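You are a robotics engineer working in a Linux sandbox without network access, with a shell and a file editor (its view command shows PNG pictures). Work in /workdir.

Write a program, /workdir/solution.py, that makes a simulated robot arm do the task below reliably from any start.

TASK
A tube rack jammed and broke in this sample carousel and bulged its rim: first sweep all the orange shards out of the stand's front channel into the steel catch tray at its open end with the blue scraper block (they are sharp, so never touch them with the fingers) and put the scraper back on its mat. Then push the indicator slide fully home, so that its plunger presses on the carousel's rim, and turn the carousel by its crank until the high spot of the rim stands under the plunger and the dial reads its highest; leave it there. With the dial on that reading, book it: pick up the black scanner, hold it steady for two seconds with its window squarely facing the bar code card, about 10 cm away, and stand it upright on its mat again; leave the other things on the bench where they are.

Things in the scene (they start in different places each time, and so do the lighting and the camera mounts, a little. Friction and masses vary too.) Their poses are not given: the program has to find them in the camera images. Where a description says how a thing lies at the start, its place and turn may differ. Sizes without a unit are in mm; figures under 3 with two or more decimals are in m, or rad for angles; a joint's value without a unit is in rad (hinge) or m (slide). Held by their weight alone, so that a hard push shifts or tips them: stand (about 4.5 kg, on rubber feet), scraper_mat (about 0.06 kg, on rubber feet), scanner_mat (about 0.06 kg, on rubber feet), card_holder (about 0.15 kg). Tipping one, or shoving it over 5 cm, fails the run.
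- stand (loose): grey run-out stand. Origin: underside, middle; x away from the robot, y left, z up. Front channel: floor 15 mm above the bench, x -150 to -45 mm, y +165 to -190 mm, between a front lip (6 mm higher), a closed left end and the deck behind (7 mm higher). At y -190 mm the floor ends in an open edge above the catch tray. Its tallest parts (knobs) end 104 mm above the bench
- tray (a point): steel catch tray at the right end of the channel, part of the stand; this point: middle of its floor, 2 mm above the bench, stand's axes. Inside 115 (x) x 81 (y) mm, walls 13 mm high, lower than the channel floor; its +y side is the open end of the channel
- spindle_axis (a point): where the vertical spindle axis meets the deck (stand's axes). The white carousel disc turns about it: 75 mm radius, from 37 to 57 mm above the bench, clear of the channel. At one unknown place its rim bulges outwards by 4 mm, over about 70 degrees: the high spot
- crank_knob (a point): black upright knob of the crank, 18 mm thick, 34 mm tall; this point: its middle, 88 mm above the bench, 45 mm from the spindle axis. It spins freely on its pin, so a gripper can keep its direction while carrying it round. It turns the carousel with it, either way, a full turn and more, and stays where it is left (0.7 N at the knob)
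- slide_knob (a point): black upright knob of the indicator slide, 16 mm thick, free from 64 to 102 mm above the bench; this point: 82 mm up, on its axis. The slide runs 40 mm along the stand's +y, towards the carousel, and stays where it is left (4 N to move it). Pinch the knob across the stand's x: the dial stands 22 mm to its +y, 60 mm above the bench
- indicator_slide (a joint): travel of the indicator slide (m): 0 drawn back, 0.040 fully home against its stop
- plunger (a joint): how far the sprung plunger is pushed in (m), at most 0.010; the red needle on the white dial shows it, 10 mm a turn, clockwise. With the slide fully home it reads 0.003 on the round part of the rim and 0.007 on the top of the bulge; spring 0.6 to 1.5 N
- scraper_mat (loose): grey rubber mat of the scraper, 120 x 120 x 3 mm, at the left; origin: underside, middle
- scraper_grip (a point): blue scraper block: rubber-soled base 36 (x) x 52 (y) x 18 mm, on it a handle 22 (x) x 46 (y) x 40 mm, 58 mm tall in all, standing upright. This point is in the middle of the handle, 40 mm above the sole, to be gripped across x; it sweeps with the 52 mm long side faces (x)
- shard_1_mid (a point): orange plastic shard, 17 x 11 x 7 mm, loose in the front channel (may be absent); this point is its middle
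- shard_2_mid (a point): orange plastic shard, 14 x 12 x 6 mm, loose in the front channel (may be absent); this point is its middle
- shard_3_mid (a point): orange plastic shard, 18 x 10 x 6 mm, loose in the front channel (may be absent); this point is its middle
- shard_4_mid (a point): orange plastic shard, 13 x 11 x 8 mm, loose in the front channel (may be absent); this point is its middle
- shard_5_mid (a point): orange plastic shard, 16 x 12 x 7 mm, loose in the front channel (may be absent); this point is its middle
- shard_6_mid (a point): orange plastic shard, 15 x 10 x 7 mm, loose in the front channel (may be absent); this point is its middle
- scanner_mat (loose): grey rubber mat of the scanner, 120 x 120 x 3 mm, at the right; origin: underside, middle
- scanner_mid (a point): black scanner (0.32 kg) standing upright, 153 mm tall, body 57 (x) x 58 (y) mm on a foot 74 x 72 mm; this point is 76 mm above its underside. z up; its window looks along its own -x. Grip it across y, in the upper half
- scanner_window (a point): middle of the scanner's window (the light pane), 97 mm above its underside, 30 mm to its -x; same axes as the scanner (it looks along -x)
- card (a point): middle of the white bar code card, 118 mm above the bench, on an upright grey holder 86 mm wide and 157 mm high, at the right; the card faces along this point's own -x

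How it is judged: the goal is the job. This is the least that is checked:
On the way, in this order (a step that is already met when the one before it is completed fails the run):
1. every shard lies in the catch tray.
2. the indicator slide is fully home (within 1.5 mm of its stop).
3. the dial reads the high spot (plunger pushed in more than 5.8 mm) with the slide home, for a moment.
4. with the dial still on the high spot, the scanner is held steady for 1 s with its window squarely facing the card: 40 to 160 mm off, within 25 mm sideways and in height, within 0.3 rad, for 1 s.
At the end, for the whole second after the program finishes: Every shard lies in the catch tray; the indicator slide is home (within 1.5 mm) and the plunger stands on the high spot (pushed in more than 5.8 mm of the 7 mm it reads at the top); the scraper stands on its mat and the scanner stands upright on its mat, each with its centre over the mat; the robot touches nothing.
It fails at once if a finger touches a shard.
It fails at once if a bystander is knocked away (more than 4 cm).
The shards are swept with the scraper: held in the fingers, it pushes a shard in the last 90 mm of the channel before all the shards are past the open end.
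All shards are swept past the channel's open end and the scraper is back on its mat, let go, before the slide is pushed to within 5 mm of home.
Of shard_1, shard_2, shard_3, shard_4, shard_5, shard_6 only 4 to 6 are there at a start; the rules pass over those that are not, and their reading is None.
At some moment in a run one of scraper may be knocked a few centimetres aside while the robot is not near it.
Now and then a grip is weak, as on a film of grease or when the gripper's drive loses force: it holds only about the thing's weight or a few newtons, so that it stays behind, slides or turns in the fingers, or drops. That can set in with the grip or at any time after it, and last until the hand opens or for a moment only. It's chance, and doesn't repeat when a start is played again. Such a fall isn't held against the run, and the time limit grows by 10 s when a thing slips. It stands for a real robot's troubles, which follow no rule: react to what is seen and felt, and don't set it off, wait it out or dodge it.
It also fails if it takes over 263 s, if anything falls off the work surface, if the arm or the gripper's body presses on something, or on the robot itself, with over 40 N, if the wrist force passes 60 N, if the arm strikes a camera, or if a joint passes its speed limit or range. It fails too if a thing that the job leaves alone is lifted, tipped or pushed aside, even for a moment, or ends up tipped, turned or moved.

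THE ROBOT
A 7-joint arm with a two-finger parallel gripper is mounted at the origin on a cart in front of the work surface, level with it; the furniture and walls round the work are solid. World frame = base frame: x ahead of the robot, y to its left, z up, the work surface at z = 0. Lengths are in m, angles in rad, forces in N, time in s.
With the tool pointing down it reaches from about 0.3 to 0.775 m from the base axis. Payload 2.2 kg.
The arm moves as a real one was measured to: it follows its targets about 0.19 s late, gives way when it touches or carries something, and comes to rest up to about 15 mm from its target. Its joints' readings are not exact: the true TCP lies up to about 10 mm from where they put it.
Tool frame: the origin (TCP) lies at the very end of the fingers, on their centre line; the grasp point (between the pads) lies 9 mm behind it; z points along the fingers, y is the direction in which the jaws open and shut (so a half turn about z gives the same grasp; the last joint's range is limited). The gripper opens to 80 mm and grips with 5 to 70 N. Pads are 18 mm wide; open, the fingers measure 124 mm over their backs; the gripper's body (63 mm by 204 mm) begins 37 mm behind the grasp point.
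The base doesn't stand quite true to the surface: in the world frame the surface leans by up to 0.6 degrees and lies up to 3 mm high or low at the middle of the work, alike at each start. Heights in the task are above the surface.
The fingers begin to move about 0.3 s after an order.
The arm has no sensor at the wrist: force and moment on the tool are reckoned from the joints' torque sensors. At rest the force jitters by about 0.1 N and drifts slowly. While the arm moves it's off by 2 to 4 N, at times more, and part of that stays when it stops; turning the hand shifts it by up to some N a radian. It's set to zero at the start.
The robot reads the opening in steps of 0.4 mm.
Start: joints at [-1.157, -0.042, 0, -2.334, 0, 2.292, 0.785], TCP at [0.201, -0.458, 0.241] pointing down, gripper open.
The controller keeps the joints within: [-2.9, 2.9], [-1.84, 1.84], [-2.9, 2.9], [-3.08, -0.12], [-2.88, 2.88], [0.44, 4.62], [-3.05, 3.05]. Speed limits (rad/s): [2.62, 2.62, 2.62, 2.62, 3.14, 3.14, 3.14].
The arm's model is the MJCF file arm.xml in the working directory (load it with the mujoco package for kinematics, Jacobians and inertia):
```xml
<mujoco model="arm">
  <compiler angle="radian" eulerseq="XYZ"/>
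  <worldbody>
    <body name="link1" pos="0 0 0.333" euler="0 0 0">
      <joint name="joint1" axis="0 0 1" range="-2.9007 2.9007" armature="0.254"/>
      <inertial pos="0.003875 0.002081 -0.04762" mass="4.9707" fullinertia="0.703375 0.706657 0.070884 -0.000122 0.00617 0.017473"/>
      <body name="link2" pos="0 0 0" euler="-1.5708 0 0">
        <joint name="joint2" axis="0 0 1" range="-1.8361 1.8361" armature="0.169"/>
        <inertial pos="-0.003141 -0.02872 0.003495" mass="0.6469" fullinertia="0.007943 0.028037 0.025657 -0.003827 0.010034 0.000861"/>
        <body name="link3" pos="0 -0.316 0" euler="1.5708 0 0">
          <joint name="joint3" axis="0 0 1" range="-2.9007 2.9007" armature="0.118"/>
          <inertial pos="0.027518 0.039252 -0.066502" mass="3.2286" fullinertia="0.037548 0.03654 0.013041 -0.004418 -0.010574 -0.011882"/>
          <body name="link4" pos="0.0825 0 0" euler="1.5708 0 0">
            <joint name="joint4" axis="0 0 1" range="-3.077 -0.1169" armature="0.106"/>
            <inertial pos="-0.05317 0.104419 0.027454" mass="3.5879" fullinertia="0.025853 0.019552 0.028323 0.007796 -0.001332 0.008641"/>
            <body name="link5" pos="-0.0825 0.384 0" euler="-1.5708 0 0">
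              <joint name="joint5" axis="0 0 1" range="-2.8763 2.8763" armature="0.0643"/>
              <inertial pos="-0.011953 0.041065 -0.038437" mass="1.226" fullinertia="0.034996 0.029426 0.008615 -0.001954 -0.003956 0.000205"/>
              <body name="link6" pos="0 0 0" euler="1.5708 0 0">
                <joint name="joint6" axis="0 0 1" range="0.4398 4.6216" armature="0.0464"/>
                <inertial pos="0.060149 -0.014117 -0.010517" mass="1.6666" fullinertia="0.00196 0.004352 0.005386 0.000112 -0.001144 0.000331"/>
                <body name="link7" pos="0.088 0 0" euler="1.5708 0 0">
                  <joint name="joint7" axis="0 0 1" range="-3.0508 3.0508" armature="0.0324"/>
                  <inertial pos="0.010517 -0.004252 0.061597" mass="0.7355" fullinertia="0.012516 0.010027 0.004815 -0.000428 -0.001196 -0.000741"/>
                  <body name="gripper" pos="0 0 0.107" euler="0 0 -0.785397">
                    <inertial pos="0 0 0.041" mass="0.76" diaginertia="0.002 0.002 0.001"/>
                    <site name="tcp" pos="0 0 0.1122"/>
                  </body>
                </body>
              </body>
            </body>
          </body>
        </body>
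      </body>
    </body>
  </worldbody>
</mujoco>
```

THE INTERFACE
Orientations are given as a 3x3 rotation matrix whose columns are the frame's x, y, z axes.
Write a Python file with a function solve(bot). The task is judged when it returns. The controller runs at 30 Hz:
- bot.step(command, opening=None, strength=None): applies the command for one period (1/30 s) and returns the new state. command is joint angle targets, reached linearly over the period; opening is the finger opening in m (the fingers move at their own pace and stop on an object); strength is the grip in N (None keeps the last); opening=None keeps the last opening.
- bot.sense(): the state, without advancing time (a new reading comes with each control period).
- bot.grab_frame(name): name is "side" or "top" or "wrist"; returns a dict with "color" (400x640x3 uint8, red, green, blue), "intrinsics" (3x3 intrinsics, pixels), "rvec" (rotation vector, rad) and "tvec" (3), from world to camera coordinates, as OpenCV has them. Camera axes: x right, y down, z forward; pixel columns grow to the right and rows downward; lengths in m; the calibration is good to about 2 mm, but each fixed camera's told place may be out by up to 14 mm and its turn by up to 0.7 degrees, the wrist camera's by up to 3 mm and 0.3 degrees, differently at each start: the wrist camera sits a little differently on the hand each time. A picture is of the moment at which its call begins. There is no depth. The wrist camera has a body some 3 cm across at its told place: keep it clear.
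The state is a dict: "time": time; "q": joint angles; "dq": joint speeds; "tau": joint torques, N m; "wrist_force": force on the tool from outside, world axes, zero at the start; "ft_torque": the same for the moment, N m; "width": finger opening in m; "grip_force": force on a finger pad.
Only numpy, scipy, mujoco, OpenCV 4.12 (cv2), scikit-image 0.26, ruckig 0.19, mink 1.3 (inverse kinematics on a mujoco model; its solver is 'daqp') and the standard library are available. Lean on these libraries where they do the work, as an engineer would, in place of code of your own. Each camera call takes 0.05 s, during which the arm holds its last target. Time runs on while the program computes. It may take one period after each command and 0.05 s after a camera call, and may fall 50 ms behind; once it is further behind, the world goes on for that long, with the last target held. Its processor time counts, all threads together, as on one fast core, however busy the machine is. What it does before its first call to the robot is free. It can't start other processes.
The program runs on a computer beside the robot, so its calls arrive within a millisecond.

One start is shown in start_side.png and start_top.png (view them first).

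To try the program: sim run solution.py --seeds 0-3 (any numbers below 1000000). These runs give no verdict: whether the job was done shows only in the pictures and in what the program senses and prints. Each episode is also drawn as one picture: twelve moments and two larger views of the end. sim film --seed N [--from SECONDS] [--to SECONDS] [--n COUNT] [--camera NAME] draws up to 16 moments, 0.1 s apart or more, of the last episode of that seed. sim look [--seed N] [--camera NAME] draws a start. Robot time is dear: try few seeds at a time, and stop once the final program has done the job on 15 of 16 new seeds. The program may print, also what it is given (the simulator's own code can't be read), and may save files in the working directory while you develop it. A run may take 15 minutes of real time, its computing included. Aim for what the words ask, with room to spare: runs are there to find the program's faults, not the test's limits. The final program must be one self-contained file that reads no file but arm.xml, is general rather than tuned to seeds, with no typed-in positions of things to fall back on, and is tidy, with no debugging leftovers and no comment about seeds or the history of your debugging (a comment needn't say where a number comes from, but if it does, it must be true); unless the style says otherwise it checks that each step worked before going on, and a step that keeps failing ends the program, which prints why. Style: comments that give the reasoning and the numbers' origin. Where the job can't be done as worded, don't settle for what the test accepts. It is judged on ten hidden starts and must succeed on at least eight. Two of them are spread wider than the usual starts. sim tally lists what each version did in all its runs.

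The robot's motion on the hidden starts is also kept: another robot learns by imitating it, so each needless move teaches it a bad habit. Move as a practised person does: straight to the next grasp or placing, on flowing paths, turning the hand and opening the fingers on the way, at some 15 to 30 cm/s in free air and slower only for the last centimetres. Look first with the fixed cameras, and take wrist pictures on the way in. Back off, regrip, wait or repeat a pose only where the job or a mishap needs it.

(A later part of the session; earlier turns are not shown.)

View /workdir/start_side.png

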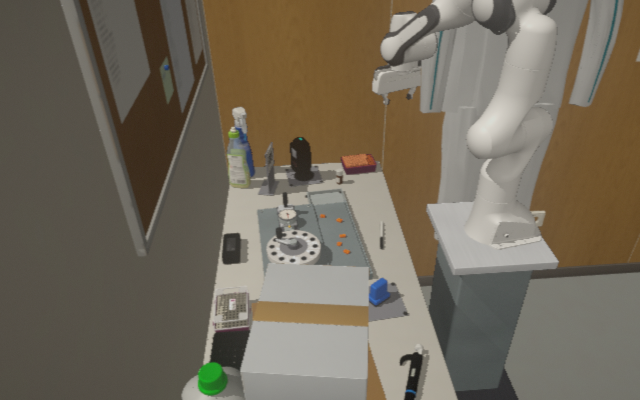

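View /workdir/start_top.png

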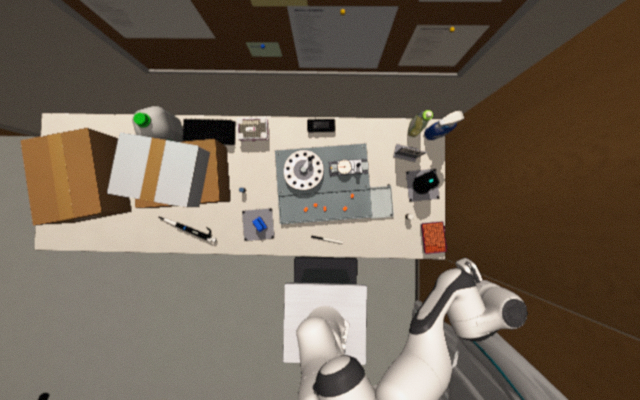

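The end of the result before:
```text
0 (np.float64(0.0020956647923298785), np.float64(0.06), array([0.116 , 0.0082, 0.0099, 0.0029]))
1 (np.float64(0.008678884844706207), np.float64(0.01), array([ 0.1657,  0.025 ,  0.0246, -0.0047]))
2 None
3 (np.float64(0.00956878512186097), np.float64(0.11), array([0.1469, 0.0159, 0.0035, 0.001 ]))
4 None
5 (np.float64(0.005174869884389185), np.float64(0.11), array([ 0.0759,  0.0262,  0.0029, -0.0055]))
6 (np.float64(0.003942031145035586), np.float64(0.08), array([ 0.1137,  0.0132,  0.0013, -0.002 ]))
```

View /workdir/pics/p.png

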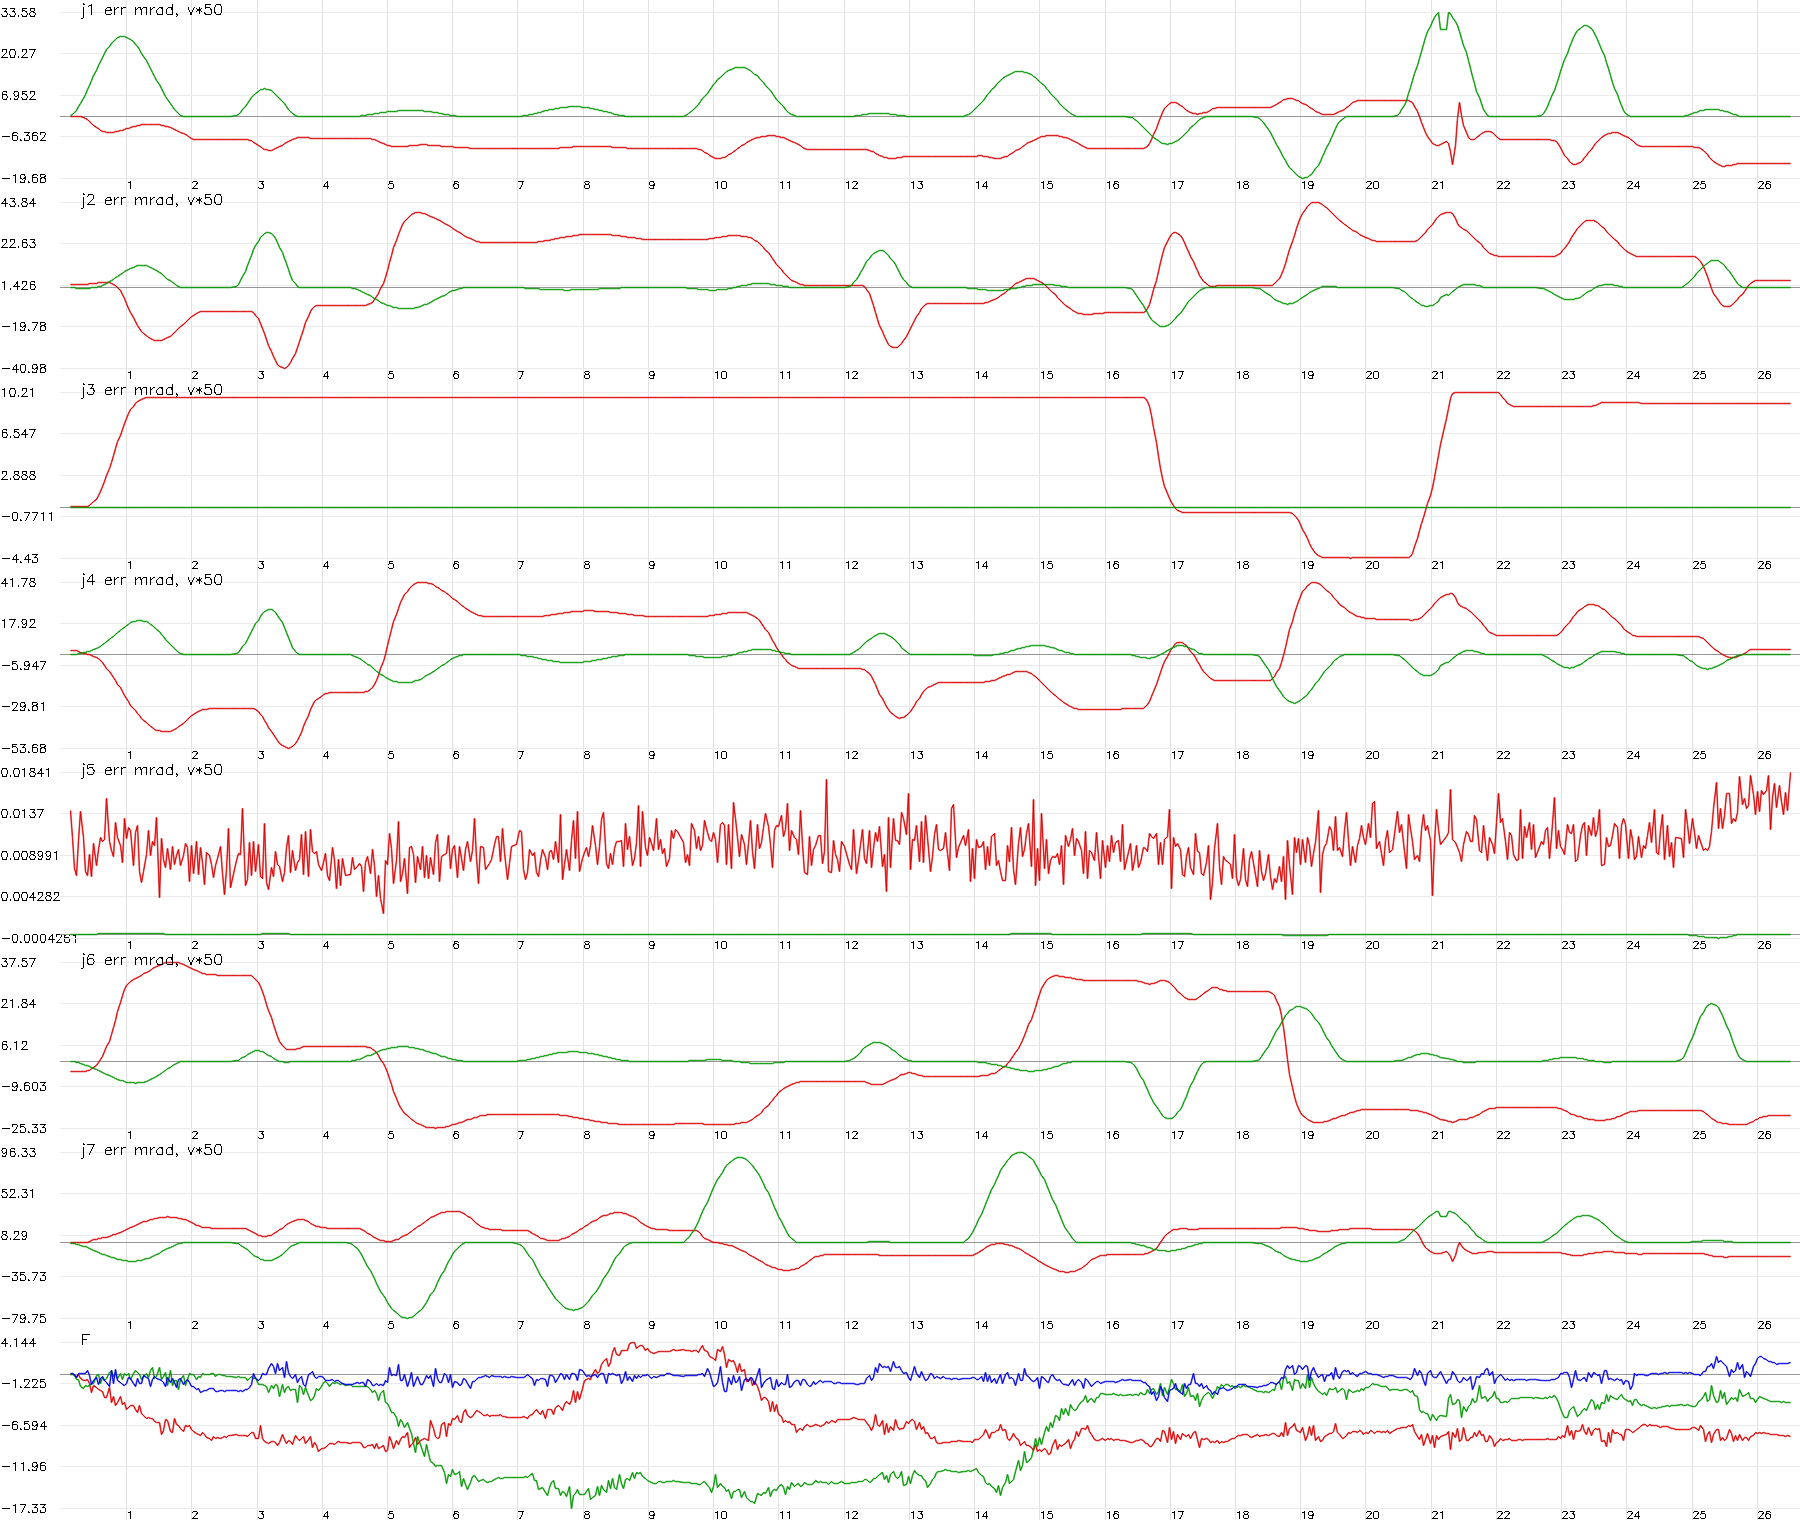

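```bash
cd /workdir; cat > dev/v3.py <<'E'
from util import *
log,pics=pickle.load(open('data/survey_739b94.pkl','rb'))
t=np.array([l[2]['time'] for l in log]);qc=np.array([l[1] for l in log]);q=np.array([l[2]['q'] for l in log]);dq=np.array([l[2]['dq'] for l in log])
tau=np.array([l[2]['tau'] for l in log])
Js=[];Ma=[];G=[]
v=np.gradient(q,t,axis=0);a=np.gradient(v,t,axis=0)
for i in range(len(t)):
    d.qpos[:]=q[i];d.qvel[:]=v[i];mujoco.mj_forward(m,d);jp=np.zeros((3,7));jr=np.zeros((3,7))
    mujoco.mj_jac(m,d,jp,jr,d.xpos[-1],m.nbody-1);Js.append(np.vstack([jp,jr]))
    r=np.zeros(7);mujoco.mj_mulM(m,d,r,a[i]);b=d.qfrc_bias.copy();d.qvel[:]=0;mujoco.mj_forward(m,d);Ma.append(r+b-d.qfrc_bias);G.append(d.qfrc_bias.copy())
Js=np.array(Js);Ma=np.array(Ma);G=np.array(G)
for kx in (400,750):
  for D in (0,.017,.033,.05,.07,.09):
    qd=np.array([np.interp(t-D,t,qc[:,j]) for j in range(7)]).T
    K=np.einsum('nij,i,nik->njk',Js,[kx]*3+[15]*3,Js)+np.diag([40,30,50,25,35,25,10]);B=np.einsum('nij,i,nik->njk',Js,[37]*3+[2]*3,Js)+np.diag([4,6,5,5,3,2,1])
    r=np.einsum('njk,nk->nj',K,qd-q)-np.einsum('njk,nk->nj',B,v)-Ma
    o=[]
    for j in (0,1,3,5,6):
        k=abs(v[:,j])>0.02;A=np.c_[np.sign(v[:,j]),v[:,j],np.ones(len(t))];c=np.linalg.lstsq(A[k],r[k,j],rcond=None)[0];o.append((c.round(2),round((A@c-r[:,j])[k].std(),3).item()))
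    print(kx,D,*o)
    if kx==400 and D==.033: plot(t,[(f'j{j+1}',np.c_[r[:,j],v[:,j],tau[:,j]-G[:,j]-Ma[:,j]]) for j in range(7)])
E
python dev/v3.py
```

View /workdir/pics/p.png

```text
400 0 (array([ 1.47,  8.84, -0.06]), 1.048) (array([ 0.83,  6.17, -1.28]), 1.12) (array([1.03, 3.57, 1.02]), 0.708) (array([0.72, 1.03, 0.14]), 0.104) (array([ 0.28,  1.76, -0.14]), 0.409)
400 0.017 (array([ 1.29,  7.06, -0.04]), 0.752) (array([ 0.89,  4.89, -1.29]), 0.838) (array([0.94, 2.92, 1.03]), 0.525) (array([0.73, 0.9 , 0.14]), 0.089) (array([ 0.29,  1.38, -0.11]), 0.297)
400 0.033 (array([ 1.12,  5.38, -0.02]), 0.476) (array([ 0.94,  3.68, -1.3 ]), 0.574) (array([0.86, 2.3 , 1.04]), 0.353) (array([0.74, 0.77, 0.13]), 0.076) (array([ 0.29,  1.01, -0.09]), 0.192)
400 0.05 (array([ 0.94,  3.53, -0.  ]), 0.221) (array([ 1.02,  2.21, -1.31]), 0.311) (array([0.77, 1.59, 1.05]), 0.18) (array([0.75, 0.63, 0.13]), 0.065) (array([ 0.3 ,  0.61, -0.06]), 0.096)
400 0.07 (array([0.73, 1.35, 0.02]), 0.161) (array([ 1.12,  0.44, -1.31]), 0.132) (array([0.67, 0.74, 1.06]), 0.081) (array([0.76, 0.46, 0.13]), 0.06) (array([ 0.32,  0.14, -0.02]), 0.019)
400 0.09 (array([ 0.52, -0.88,  0.05]), 0.416) (array([ 1.24, -1.49, -1.31]), 0.371) (array([ 0.57, -0.15,  1.08]), 0.258) (array([0.77, 0.28, 0.12]), 0.062) (array([ 0.33, -0.35,  0.01]), 0.111)
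750 0 (array([ 2.68, 23.35, -0.48]), 2.26) (array([-0.21, 21.46, -2.27]), 3.445) (array([2.12, 7.44, 1.64]), 2.272) (array([ 0.44, -1.23,  0.32]), 0.381) (array([ 0.28,  1.76, -0.14]), 0.409)
750 0.017 (array([ 2.4 , 20.3 , -0.44]), 1.834) (array([-0.08, 19.27, -2.28]), 2.955) (array([1.96, 6.49, 1.65]), 1.958) (array([ 0.46, -1.19,  0.32]), 0.348) (array([ 0.29,  1.38, -0.11]), 0.297)
750 0.033 (array([ 2.14, 17.42, -0.4 ]), 1.443) (array([ 0.04, 17.21, -2.29]), 2.496) (array([1.82, 5.59, 1.67]), 1.667) (array([ 0.49, -1.15,  0.31]), 0.318) (array([ 0.29,  1.01, -0.09]), 0.192)
750 0.05 (array([ 1.87, 14.27, -0.35]), 1.103) (array([ 0.22, 14.72, -2.29]), 2.018) (array([1.66, 4.56, 1.69]), 1.362) (array([ 0.51, -1.1 ,  0.31]), 0.285) (array([ 0.3 ,  0.61, -0.06]), 0.096)
750 0.07 (array([ 1.55, 10.54, -0.29]), 0.777) (array([ 0.42, 11.73, -2.29]), 1.466) (array([1.49, 3.33, 1.71]), 1.013) (array([ 0.54, -1.04,  0.3 ]), 0.248) (array([ 0.32,  0.14, -0.02]), 0.019)
750 0.09 (array([ 1.23,  6.72, -0.23]), 0.645) (array([ 0.67,  8.47, -2.29]), 0.939) (array([1.31, 2.04, 1.74]), 0.684) (array([ 0.56, -0.98,  0.29]), 0.211) (array([ 0.33, -0.35,  0.01]), 0.111)
```

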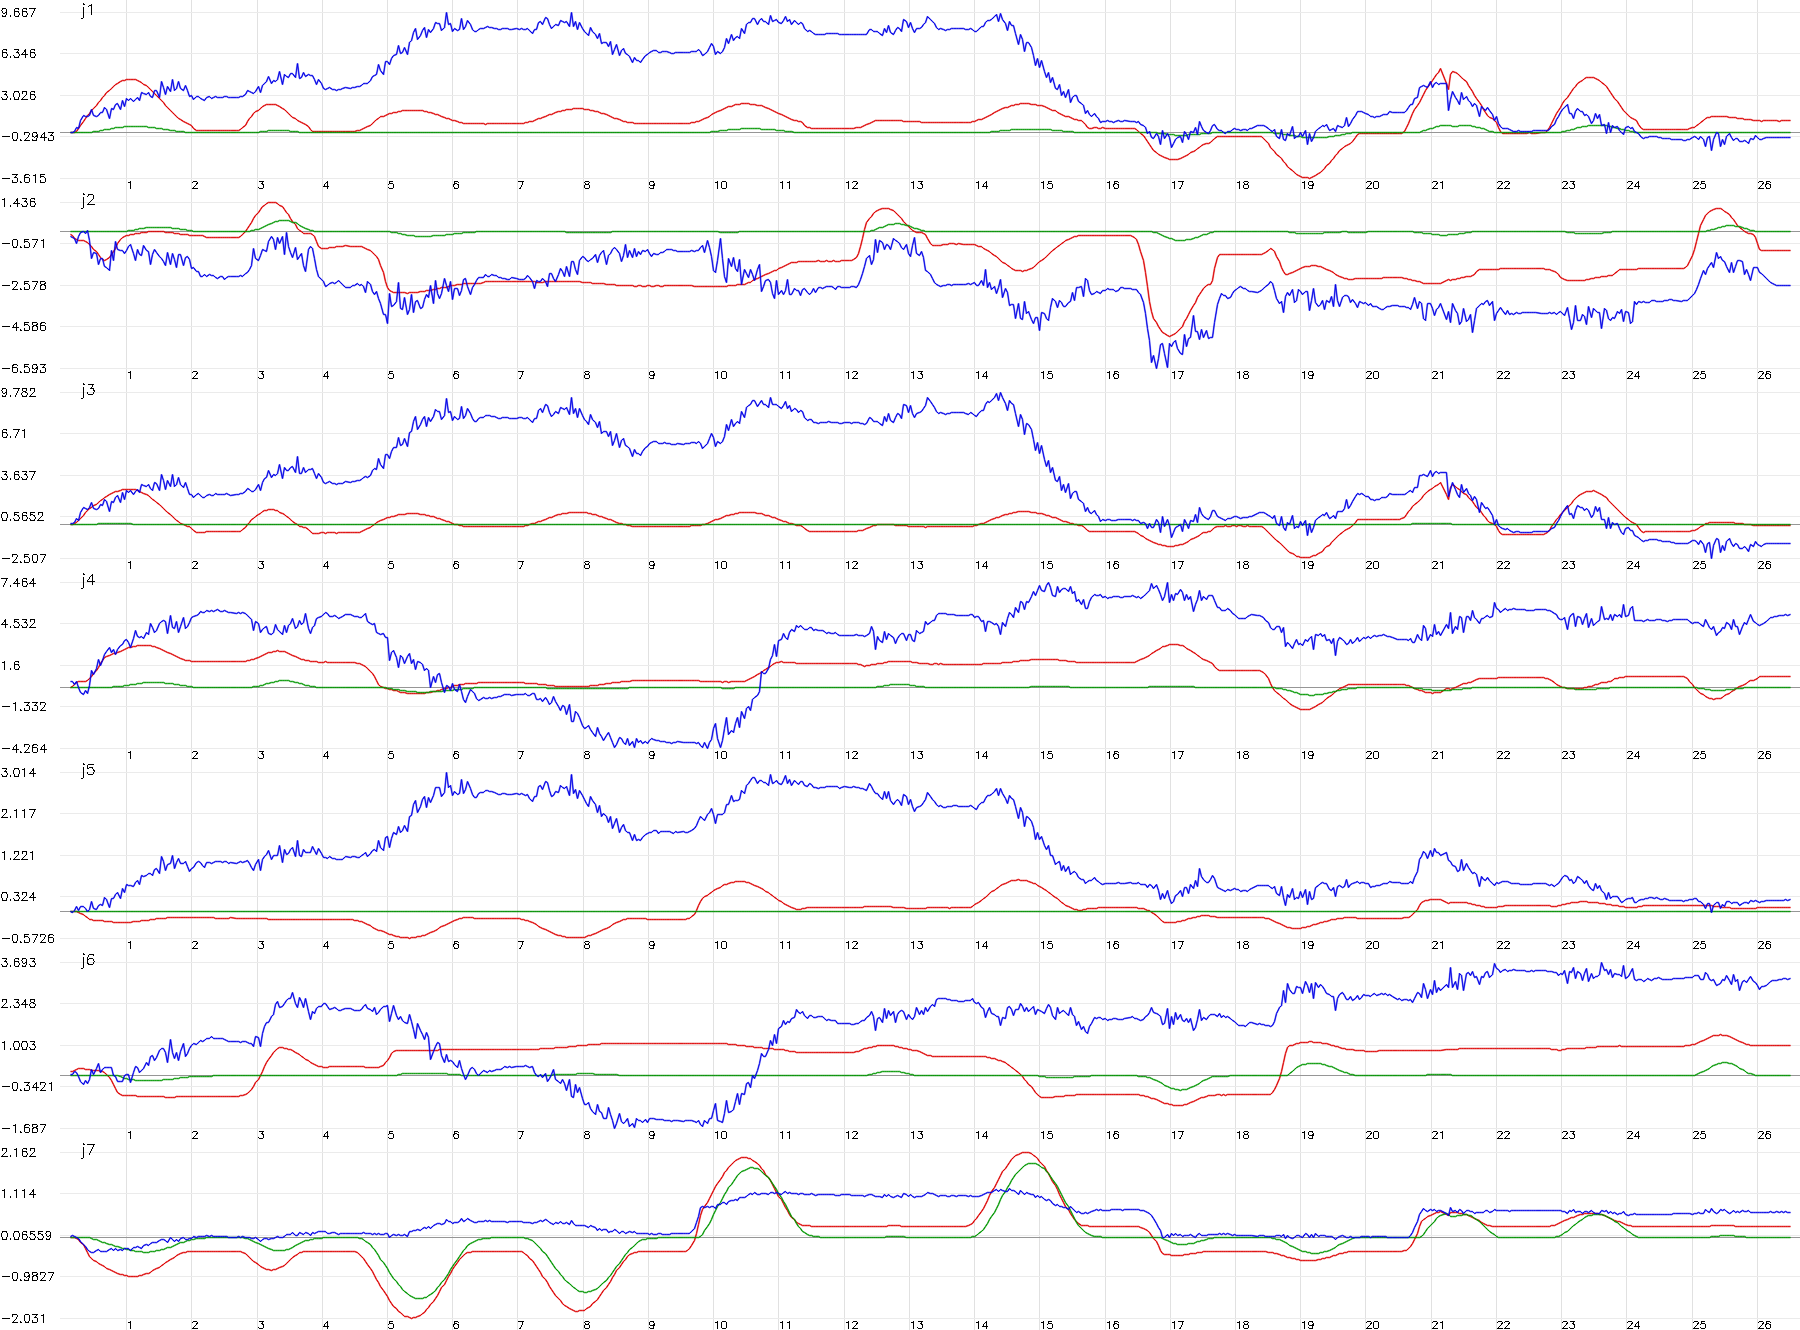

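```bash
cd /workdir; cat > dev/v4.py <<'E'
from util import *
log,pics=pickle.load(open('data/survey_739b94.pkl','rb'))
W=[p[2] for p in pics[2:]]
save('a',grid([cv2.resize(W[i]['color'],None,fx=1.5,fy=1.5,interpolation=cv2.INTER_CUBIC) for i in (7,6,5,3)]+[cv2.resize((255*(W[i]['color']/255)**.45).astype(np.uint8),None,fx=1.5,fy=1.5,interpolation=cv2.INTER_CUBIC) for i in (1,2)],2))
E
python dev/v4.py
```

View /workdir/pics/a.png

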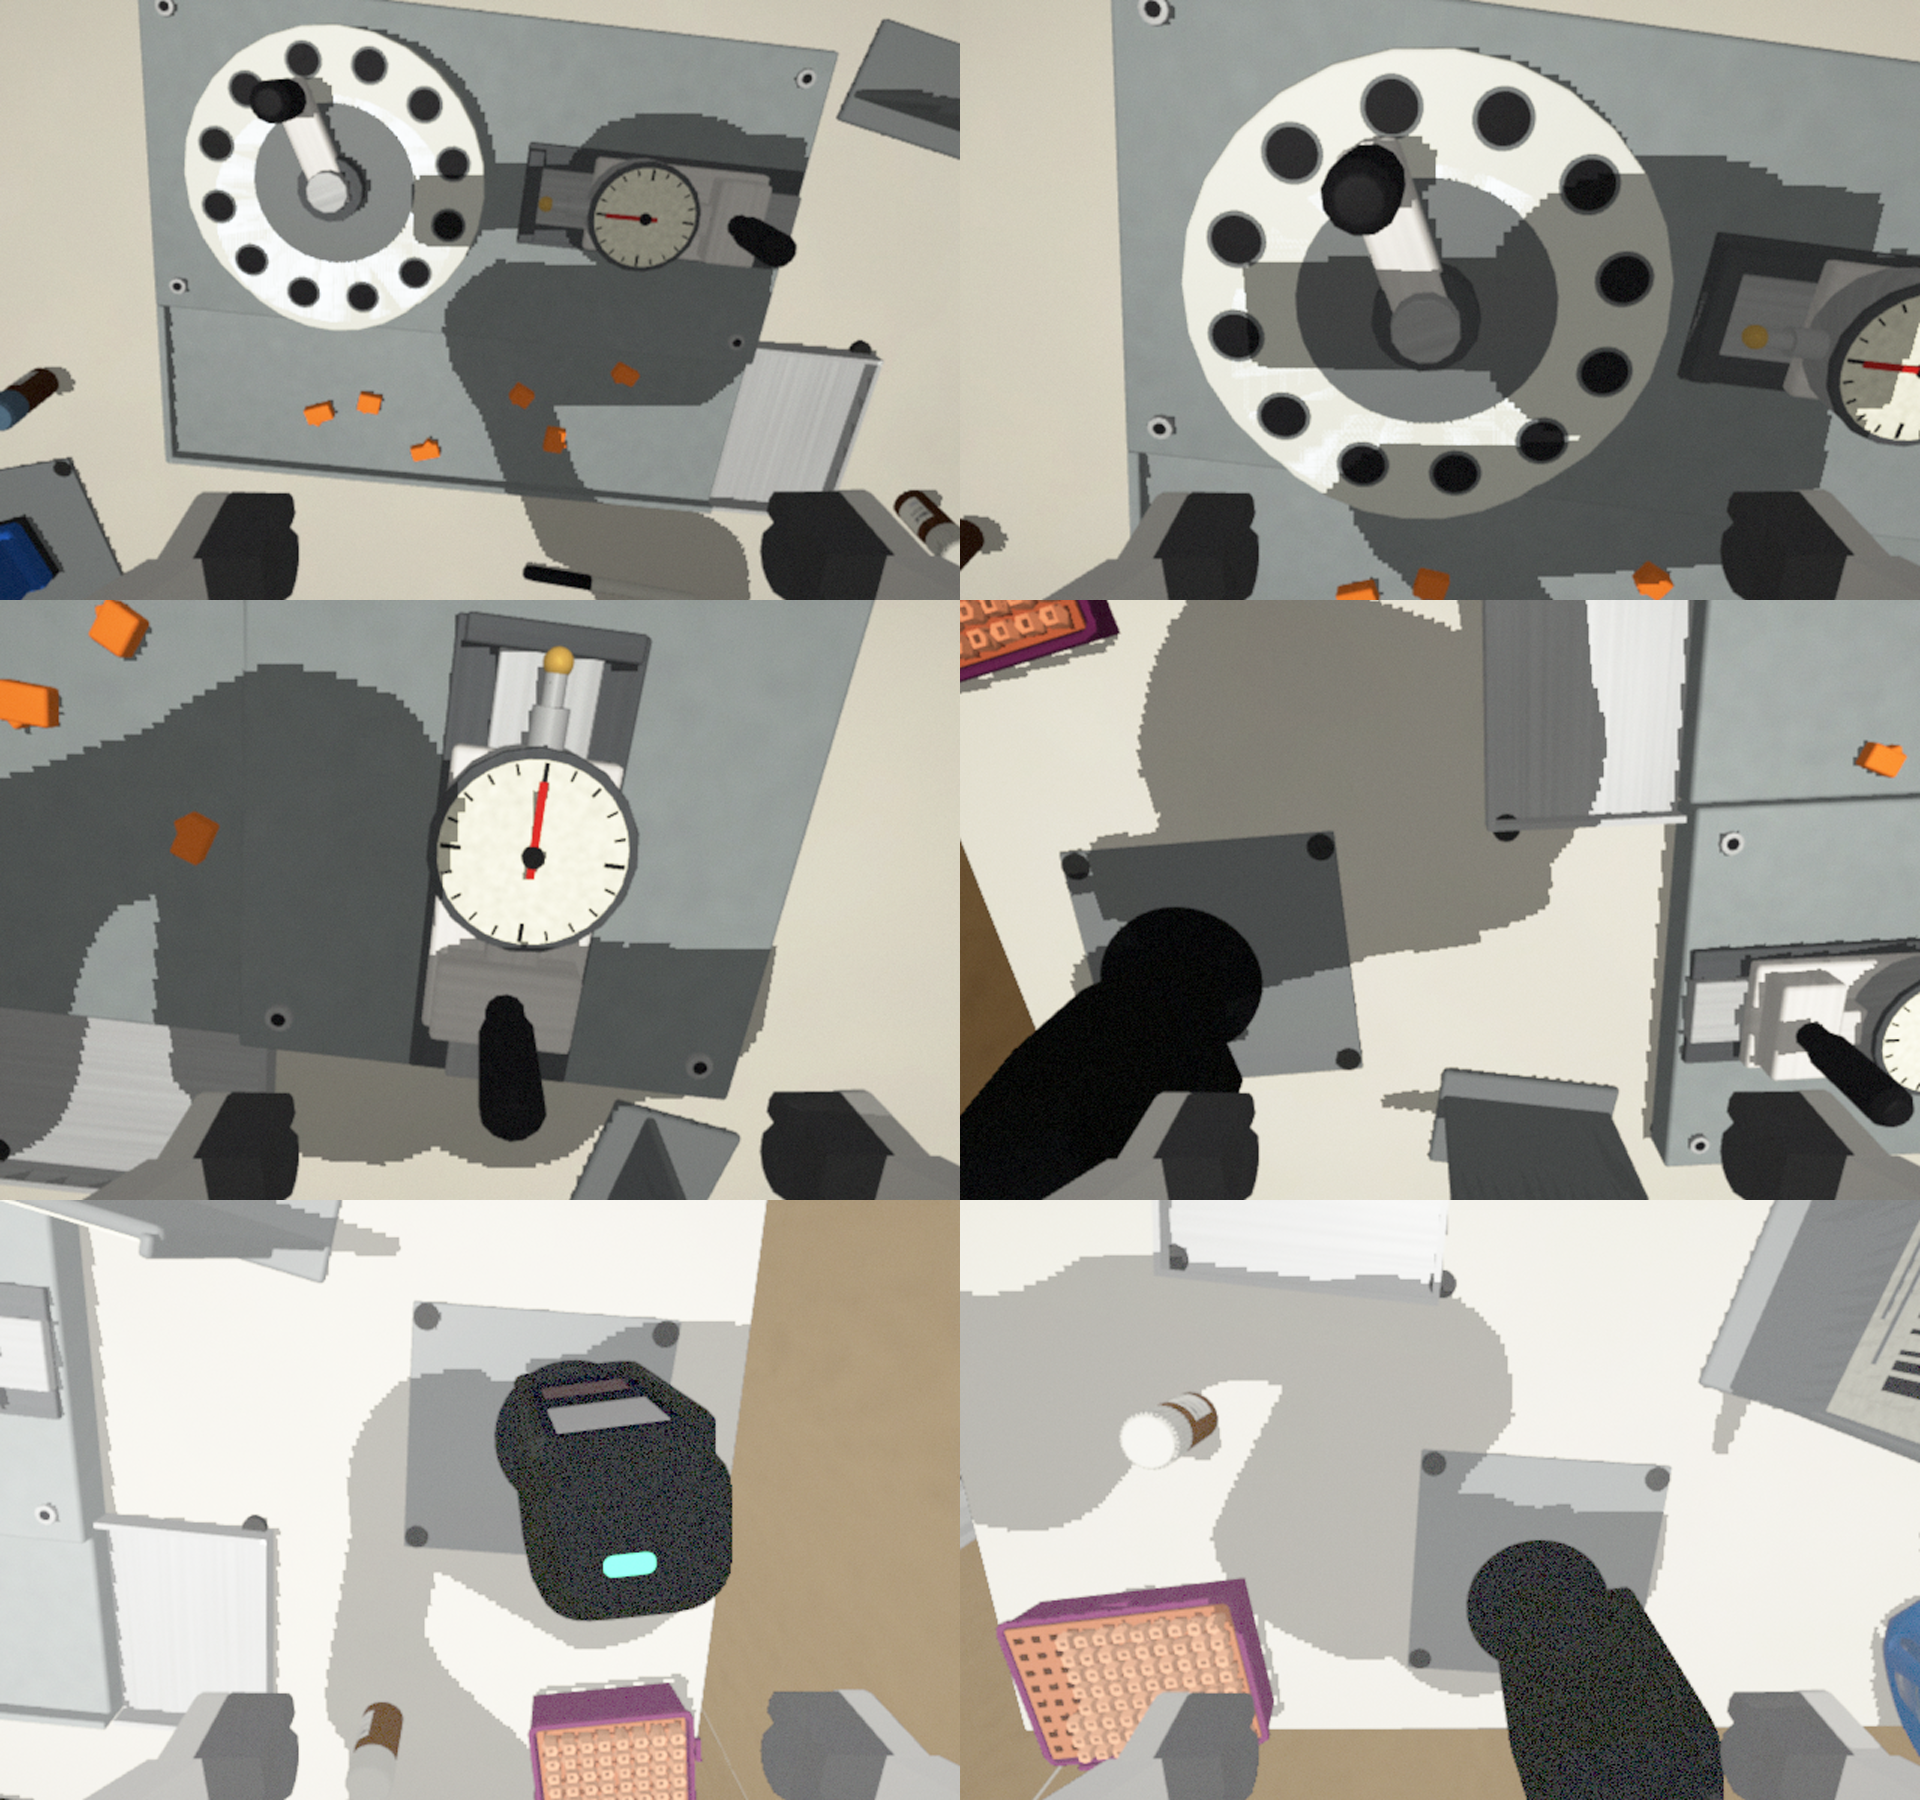

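```bash
cd /workdir; cat > dev/ba.py <<'E'
from util import *
from scipy.optimize import least_squares
from scipy.spatial.transform import Rotation as Ro
log,pics=pickle.load(open('data/survey_739b94.pkl','rb'))
W=[p[2] for p in pics[2:]];Q=[p[1]['q'] for p in pics[2:]]
def spots(im):
    g=im.max(2);b=cv2.morphologyEx(g,cv2.MORPH_CLOSE,np.ones((51,51),np.uint8));b2=cv2.morphologyEx(g,cv2.MORPH_CLOSE,np.ones((15,15),np.uint8))
    out=[]
    for bb in (b,b2):
      mk=(g<0.5*bb).astype(np.uint8)
      for c in cv2.findContours(mk,cv2.RETR_LIST,cv2.CHAIN_APPROX_NONE)[0]:
        if len(c)<8: continue
        (x,y),(a,bx),_=cv2.fitEllipse(c);A=cv2.contourArea(c)
        if min(a,bx)>.65*max(a,bx) and abs(A/(np.pi*a*bx/4)-1)<.06 and max(a,bx)<50 and all(np.hypot(x-o[0],y-o[1])>4 for o in out): out.append((x,y,max(a,bx)+1))
    return out
def back(f,uv,z):
    R=cv2.Rodrigues(f['rvec'])[0];c=-R.T@f['tvec'];r=R.T@np.linalg.solve(f['intrinsics'],[*uv[:2],1]);return c+r*(z-c[2])/r[2]
L=[]
for i,f in enumerate(W):
    im=f['color'].copy()
    for k,s in enumerate(spots(im)):
        cv2.circle(im,(int(s[0]),int(s[1])),int(s[2]/2+3),(255,0,0));print(i,k,np.round(s,1),back(f,s,.0)[:2],back(f,s,.025)[:2],back(f,s,.057)[:2])
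    L.append(im)
save('a',grid(L,3))
E
python dev/ba.py
```

```text
0 0 [260.8 106.6  14.8] [ 0.4853 -0.3142] [ 0.4877 -0.318 ] [ 0.4907 -0.3228]
0 1 [389.7  75.5  16.7] [ 0.4764 -0.4237] [ 0.4793 -0.4201] [ 0.4831 -0.4154]
1 0 [277.1 223.9  15.8] [ 0.4827 -0.3158] [ 0.4939 -0.3184] [ 0.5081 -0.3217]
1 1 [443.3  89.   19.6] [ 0.5838 -0.4356] [ 0.5868 -0.4285] [ 0.5905 -0.4194]
1 2 [284.1  76.8  19. ] [ 0.5934 -0.3253] [ 0.5956 -0.3271] [ 0.5984 -0.3294]
2 0 [305.8 305.4  15.5] [ 0.4804 -0.4322] [ 0.4816 -0.4156] [ 0.483  -0.3944]
2 1 [464.7 185.6  17. ] [ 0.6002 -0.3296] [ 0.5916 -0.3214] [ 0.5806 -0.3109]
2 2 [315.7 175.3  17.9] [ 0.49   -0.3206] [ 0.4904 -0.3131] [ 0.4909 -0.3035]
2 3 [457.2 351.3  10.7] [ 0.6085 -0.4782] [ 0.5992 -0.4579] [ 0.5874 -0.4319]
2 4 [375.3 322.1  11.2] [ 0.538  -0.4486] [ 0.5345 -0.4307] [ 0.5299 -0.4078]
3 0 [259.  305.5  17.6] [ 0.606  -0.3261] [ 0.5906 -0.3204] [ 0.5708 -0.313 ]
3 1 [515.  162.2   7.7] [ 0.5234 -0.1315] [ 0.5152 -0.1426] [ 0.5046 -0.1569]
3 2 [239.9 163.8  18.4] [ 0.4947 -0.3174] [ 0.489  -0.3124] [ 0.4816 -0.3059]
3 3 [121.4 268.7  13.7] [ 0.5589 -0.4199] [ 0.5475 -0.406 ] [ 0.533  -0.3882]
3 4 [ 76.6 177.2  19.3] [ 0.4863 -0.4295] [ 0.4813 -0.4147] [ 0.4749 -0.3958]
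4 0 [497.1 263.5   7.3] [ 0.6795 -0.1814] [ 0.6679 -0.168 ] [ 0.6531 -0.1507]
4 1 [420.6 143.7  12. ] [ 0.6147 -0.0918] [ 0.6087 -0.0861] [ 0.6011 -0.0789]
5 0 [466.4 311.7   8.7] [ 0.6781 -0.1858] [ 0.6679 -0.1686] [ 0.6549 -0.1467]
5 1 [184.9 279.5   9.4] [ 0.5045 -0.1658] [ 0.5131 -0.1508] [ 0.5242 -0.1316]
5 2 [355.1 171.5  15.7] [ 0.6053 -0.0959] [ 0.603  -0.0885] [ 0.6   -0.079]
6 0 [329.7 314.9  32.2] [0.5138 0.067 ] [0.5312 0.0682] [0.5534 0.0698]
6 1 [268.6 309.6  31. ] [0.5174 0.1083] [0.5344 0.1054] [0.5562 0.1017]
6 2 [132.5 285.5   8.5] [0.5348 0.1979] [0.5501 0.1861] [0.5696 0.1709]
6 3 [388.  293.7  32.7] [0.5309 0.0287] [0.5465 0.0337] [0.5666 0.0402]
6 4 [215.5 276.8  33.2] [0.5421 0.1426] [0.5566 0.1362] [0.5752 0.1281]
6 5 [429.2 247.5  35. ] [0.5651 0.0047] [0.5773 0.0121] [0.593  0.0216]
6 6 [184.1 223.5  34.7] [0.5798 0.1599] [0.5906 0.1518] [0.6044 0.1415]
6 7 [442.7 185.7  37.8] [0.6066 0.0006] [0.6147 0.0085] [0.6251 0.0185]
6 8 [183.8 159.3  36. ] [0.6213 0.1564] [0.6279 0.1487] [0.6364 0.1389]
6 9 [420.  123.1  38.1] [0.6445 0.0179] [0.6488 0.024 ] [0.6544 0.0318]
6 10 [220.7 101.6  37.4] [0.6555 0.1324] [0.6587 0.1271] [0.6628 0.1203]
6 11 [362.3  78.7  38.5] [0.669  0.0524] [0.6709 0.0551] [0.6733 0.0585]
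6 12 [127.8   5.3  11.7] [0.7055 0.1788] [0.7037 0.1689] [0.7015 0.1562]
7 0 [241.4 197.3  20.4] [0.5353 0.0795] [0.5442 0.0751] [0.5556 0.0693]
7 1 [202.  194.2  21.1] [0.5389 0.1165] [0.5476 0.1097] [0.5587 0.1009]
7 2 [276.2 181.7  20.7] [0.5504 0.0459] [0.5583 0.0436] [0.5685 0.0406]
7 3 [167.4 172.7  21.6] [0.5605 0.1467] [0.5678 0.1379] [0.5771 0.1266]
7 4 [430.1 145.9   8.1] [ 0.5827 -0.0957] [ 0.5886 -0.0889] [ 0.5961 -0.0802]
7 5 [298.3 149.7  24.5] [0.5808 0.0244] [0.5868 0.0234] [0.5944 0.0223]
7 6 [145.8 137.2  22.3] [0.5942 0.1621] [0.5993 0.1523] [0.6058 0.1397]
7 7 [301.4 110.   23.6] [0.6168 0.0208] [0.6204 0.0201] [0.6251 0.0192]
7 8 [143.7  95.5  23.2] [0.6312 0.1587] [0.6339 0.1492] [0.6374 0.1369]
7 9 [282.7  69.4  22.5] [0.6516 0.0361] [0.653  0.0344] [0.6548 0.0323]
7 10 [245.8  43.2  23.4] [0.6733 0.0665] [0.6733 0.0628] [0.6733 0.0582]
8 0 [186.  370.2  11.4] [ 0.3107 -0.031 ] [ 0.334  -0.0407] [ 0.364  -0.0532]
8 1 [320.1 142.7   7.8] [ 0.5042 -0.1446] [ 0.5106 -0.1444] [ 0.5188 -0.1441]
8 2 [579.  162.5  20.4] [ 0.4881 -0.3212] [ 0.4959 -0.3055] [ 0.5059 -0.2854]
9 0 [425.  137.1   7.8] [ 0.5057 -0.1522] [ 0.5118 -0.1457] [ 0.5197 -0.1373]
9 1 [10.8 64.7 35.1] [0.55   0.1127] [0.5522 0.0958] [0.5551 0.0742]
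9 2 [60.4 36.4 36.8] [0.567 0.078] [0.5677 0.0641] [0.5686 0.0465]
10 0 [173.5  23.2   9.4] [0.5547 0.195 ] [0.5547 0.1877] [0.5546 0.1783]
10 1 [393.5  16.   36.8] [0.5604 0.0608] [0.5598 0.0652] [0.5591 0.0709]
10 2 [327.9  11.5  35.3] [0.5624 0.1008] [0.5617 0.1017] [0.5608 0.1029]
11 0 [172.3 263.6  18.5] [0.2882 0.3893] [0.3027 0.3807] [0.3213 0.3696]
11 1 [123.8 116.8  21.5] [0.398  0.4094] [0.4029 0.399 ] [0.4092 0.3857]
11 2 [320.1 240.7  18.4] [0.3076 0.2792] [0.3204 0.2802] [0.3368 0.2815]
11 3 [292.2  88.1  19.3] [0.4173 0.299 ] [0.4205 0.2983] [0.4247 0.2973]
12 0 [120.7 306.5  24.3] [0.2855 0.392 ] [0.3032 0.3794] [0.326  0.3633]
12 1 [ 41.3 108.6  31.3] [0.397  0.4128] [0.4014 0.3977] [0.407  0.3784]
```

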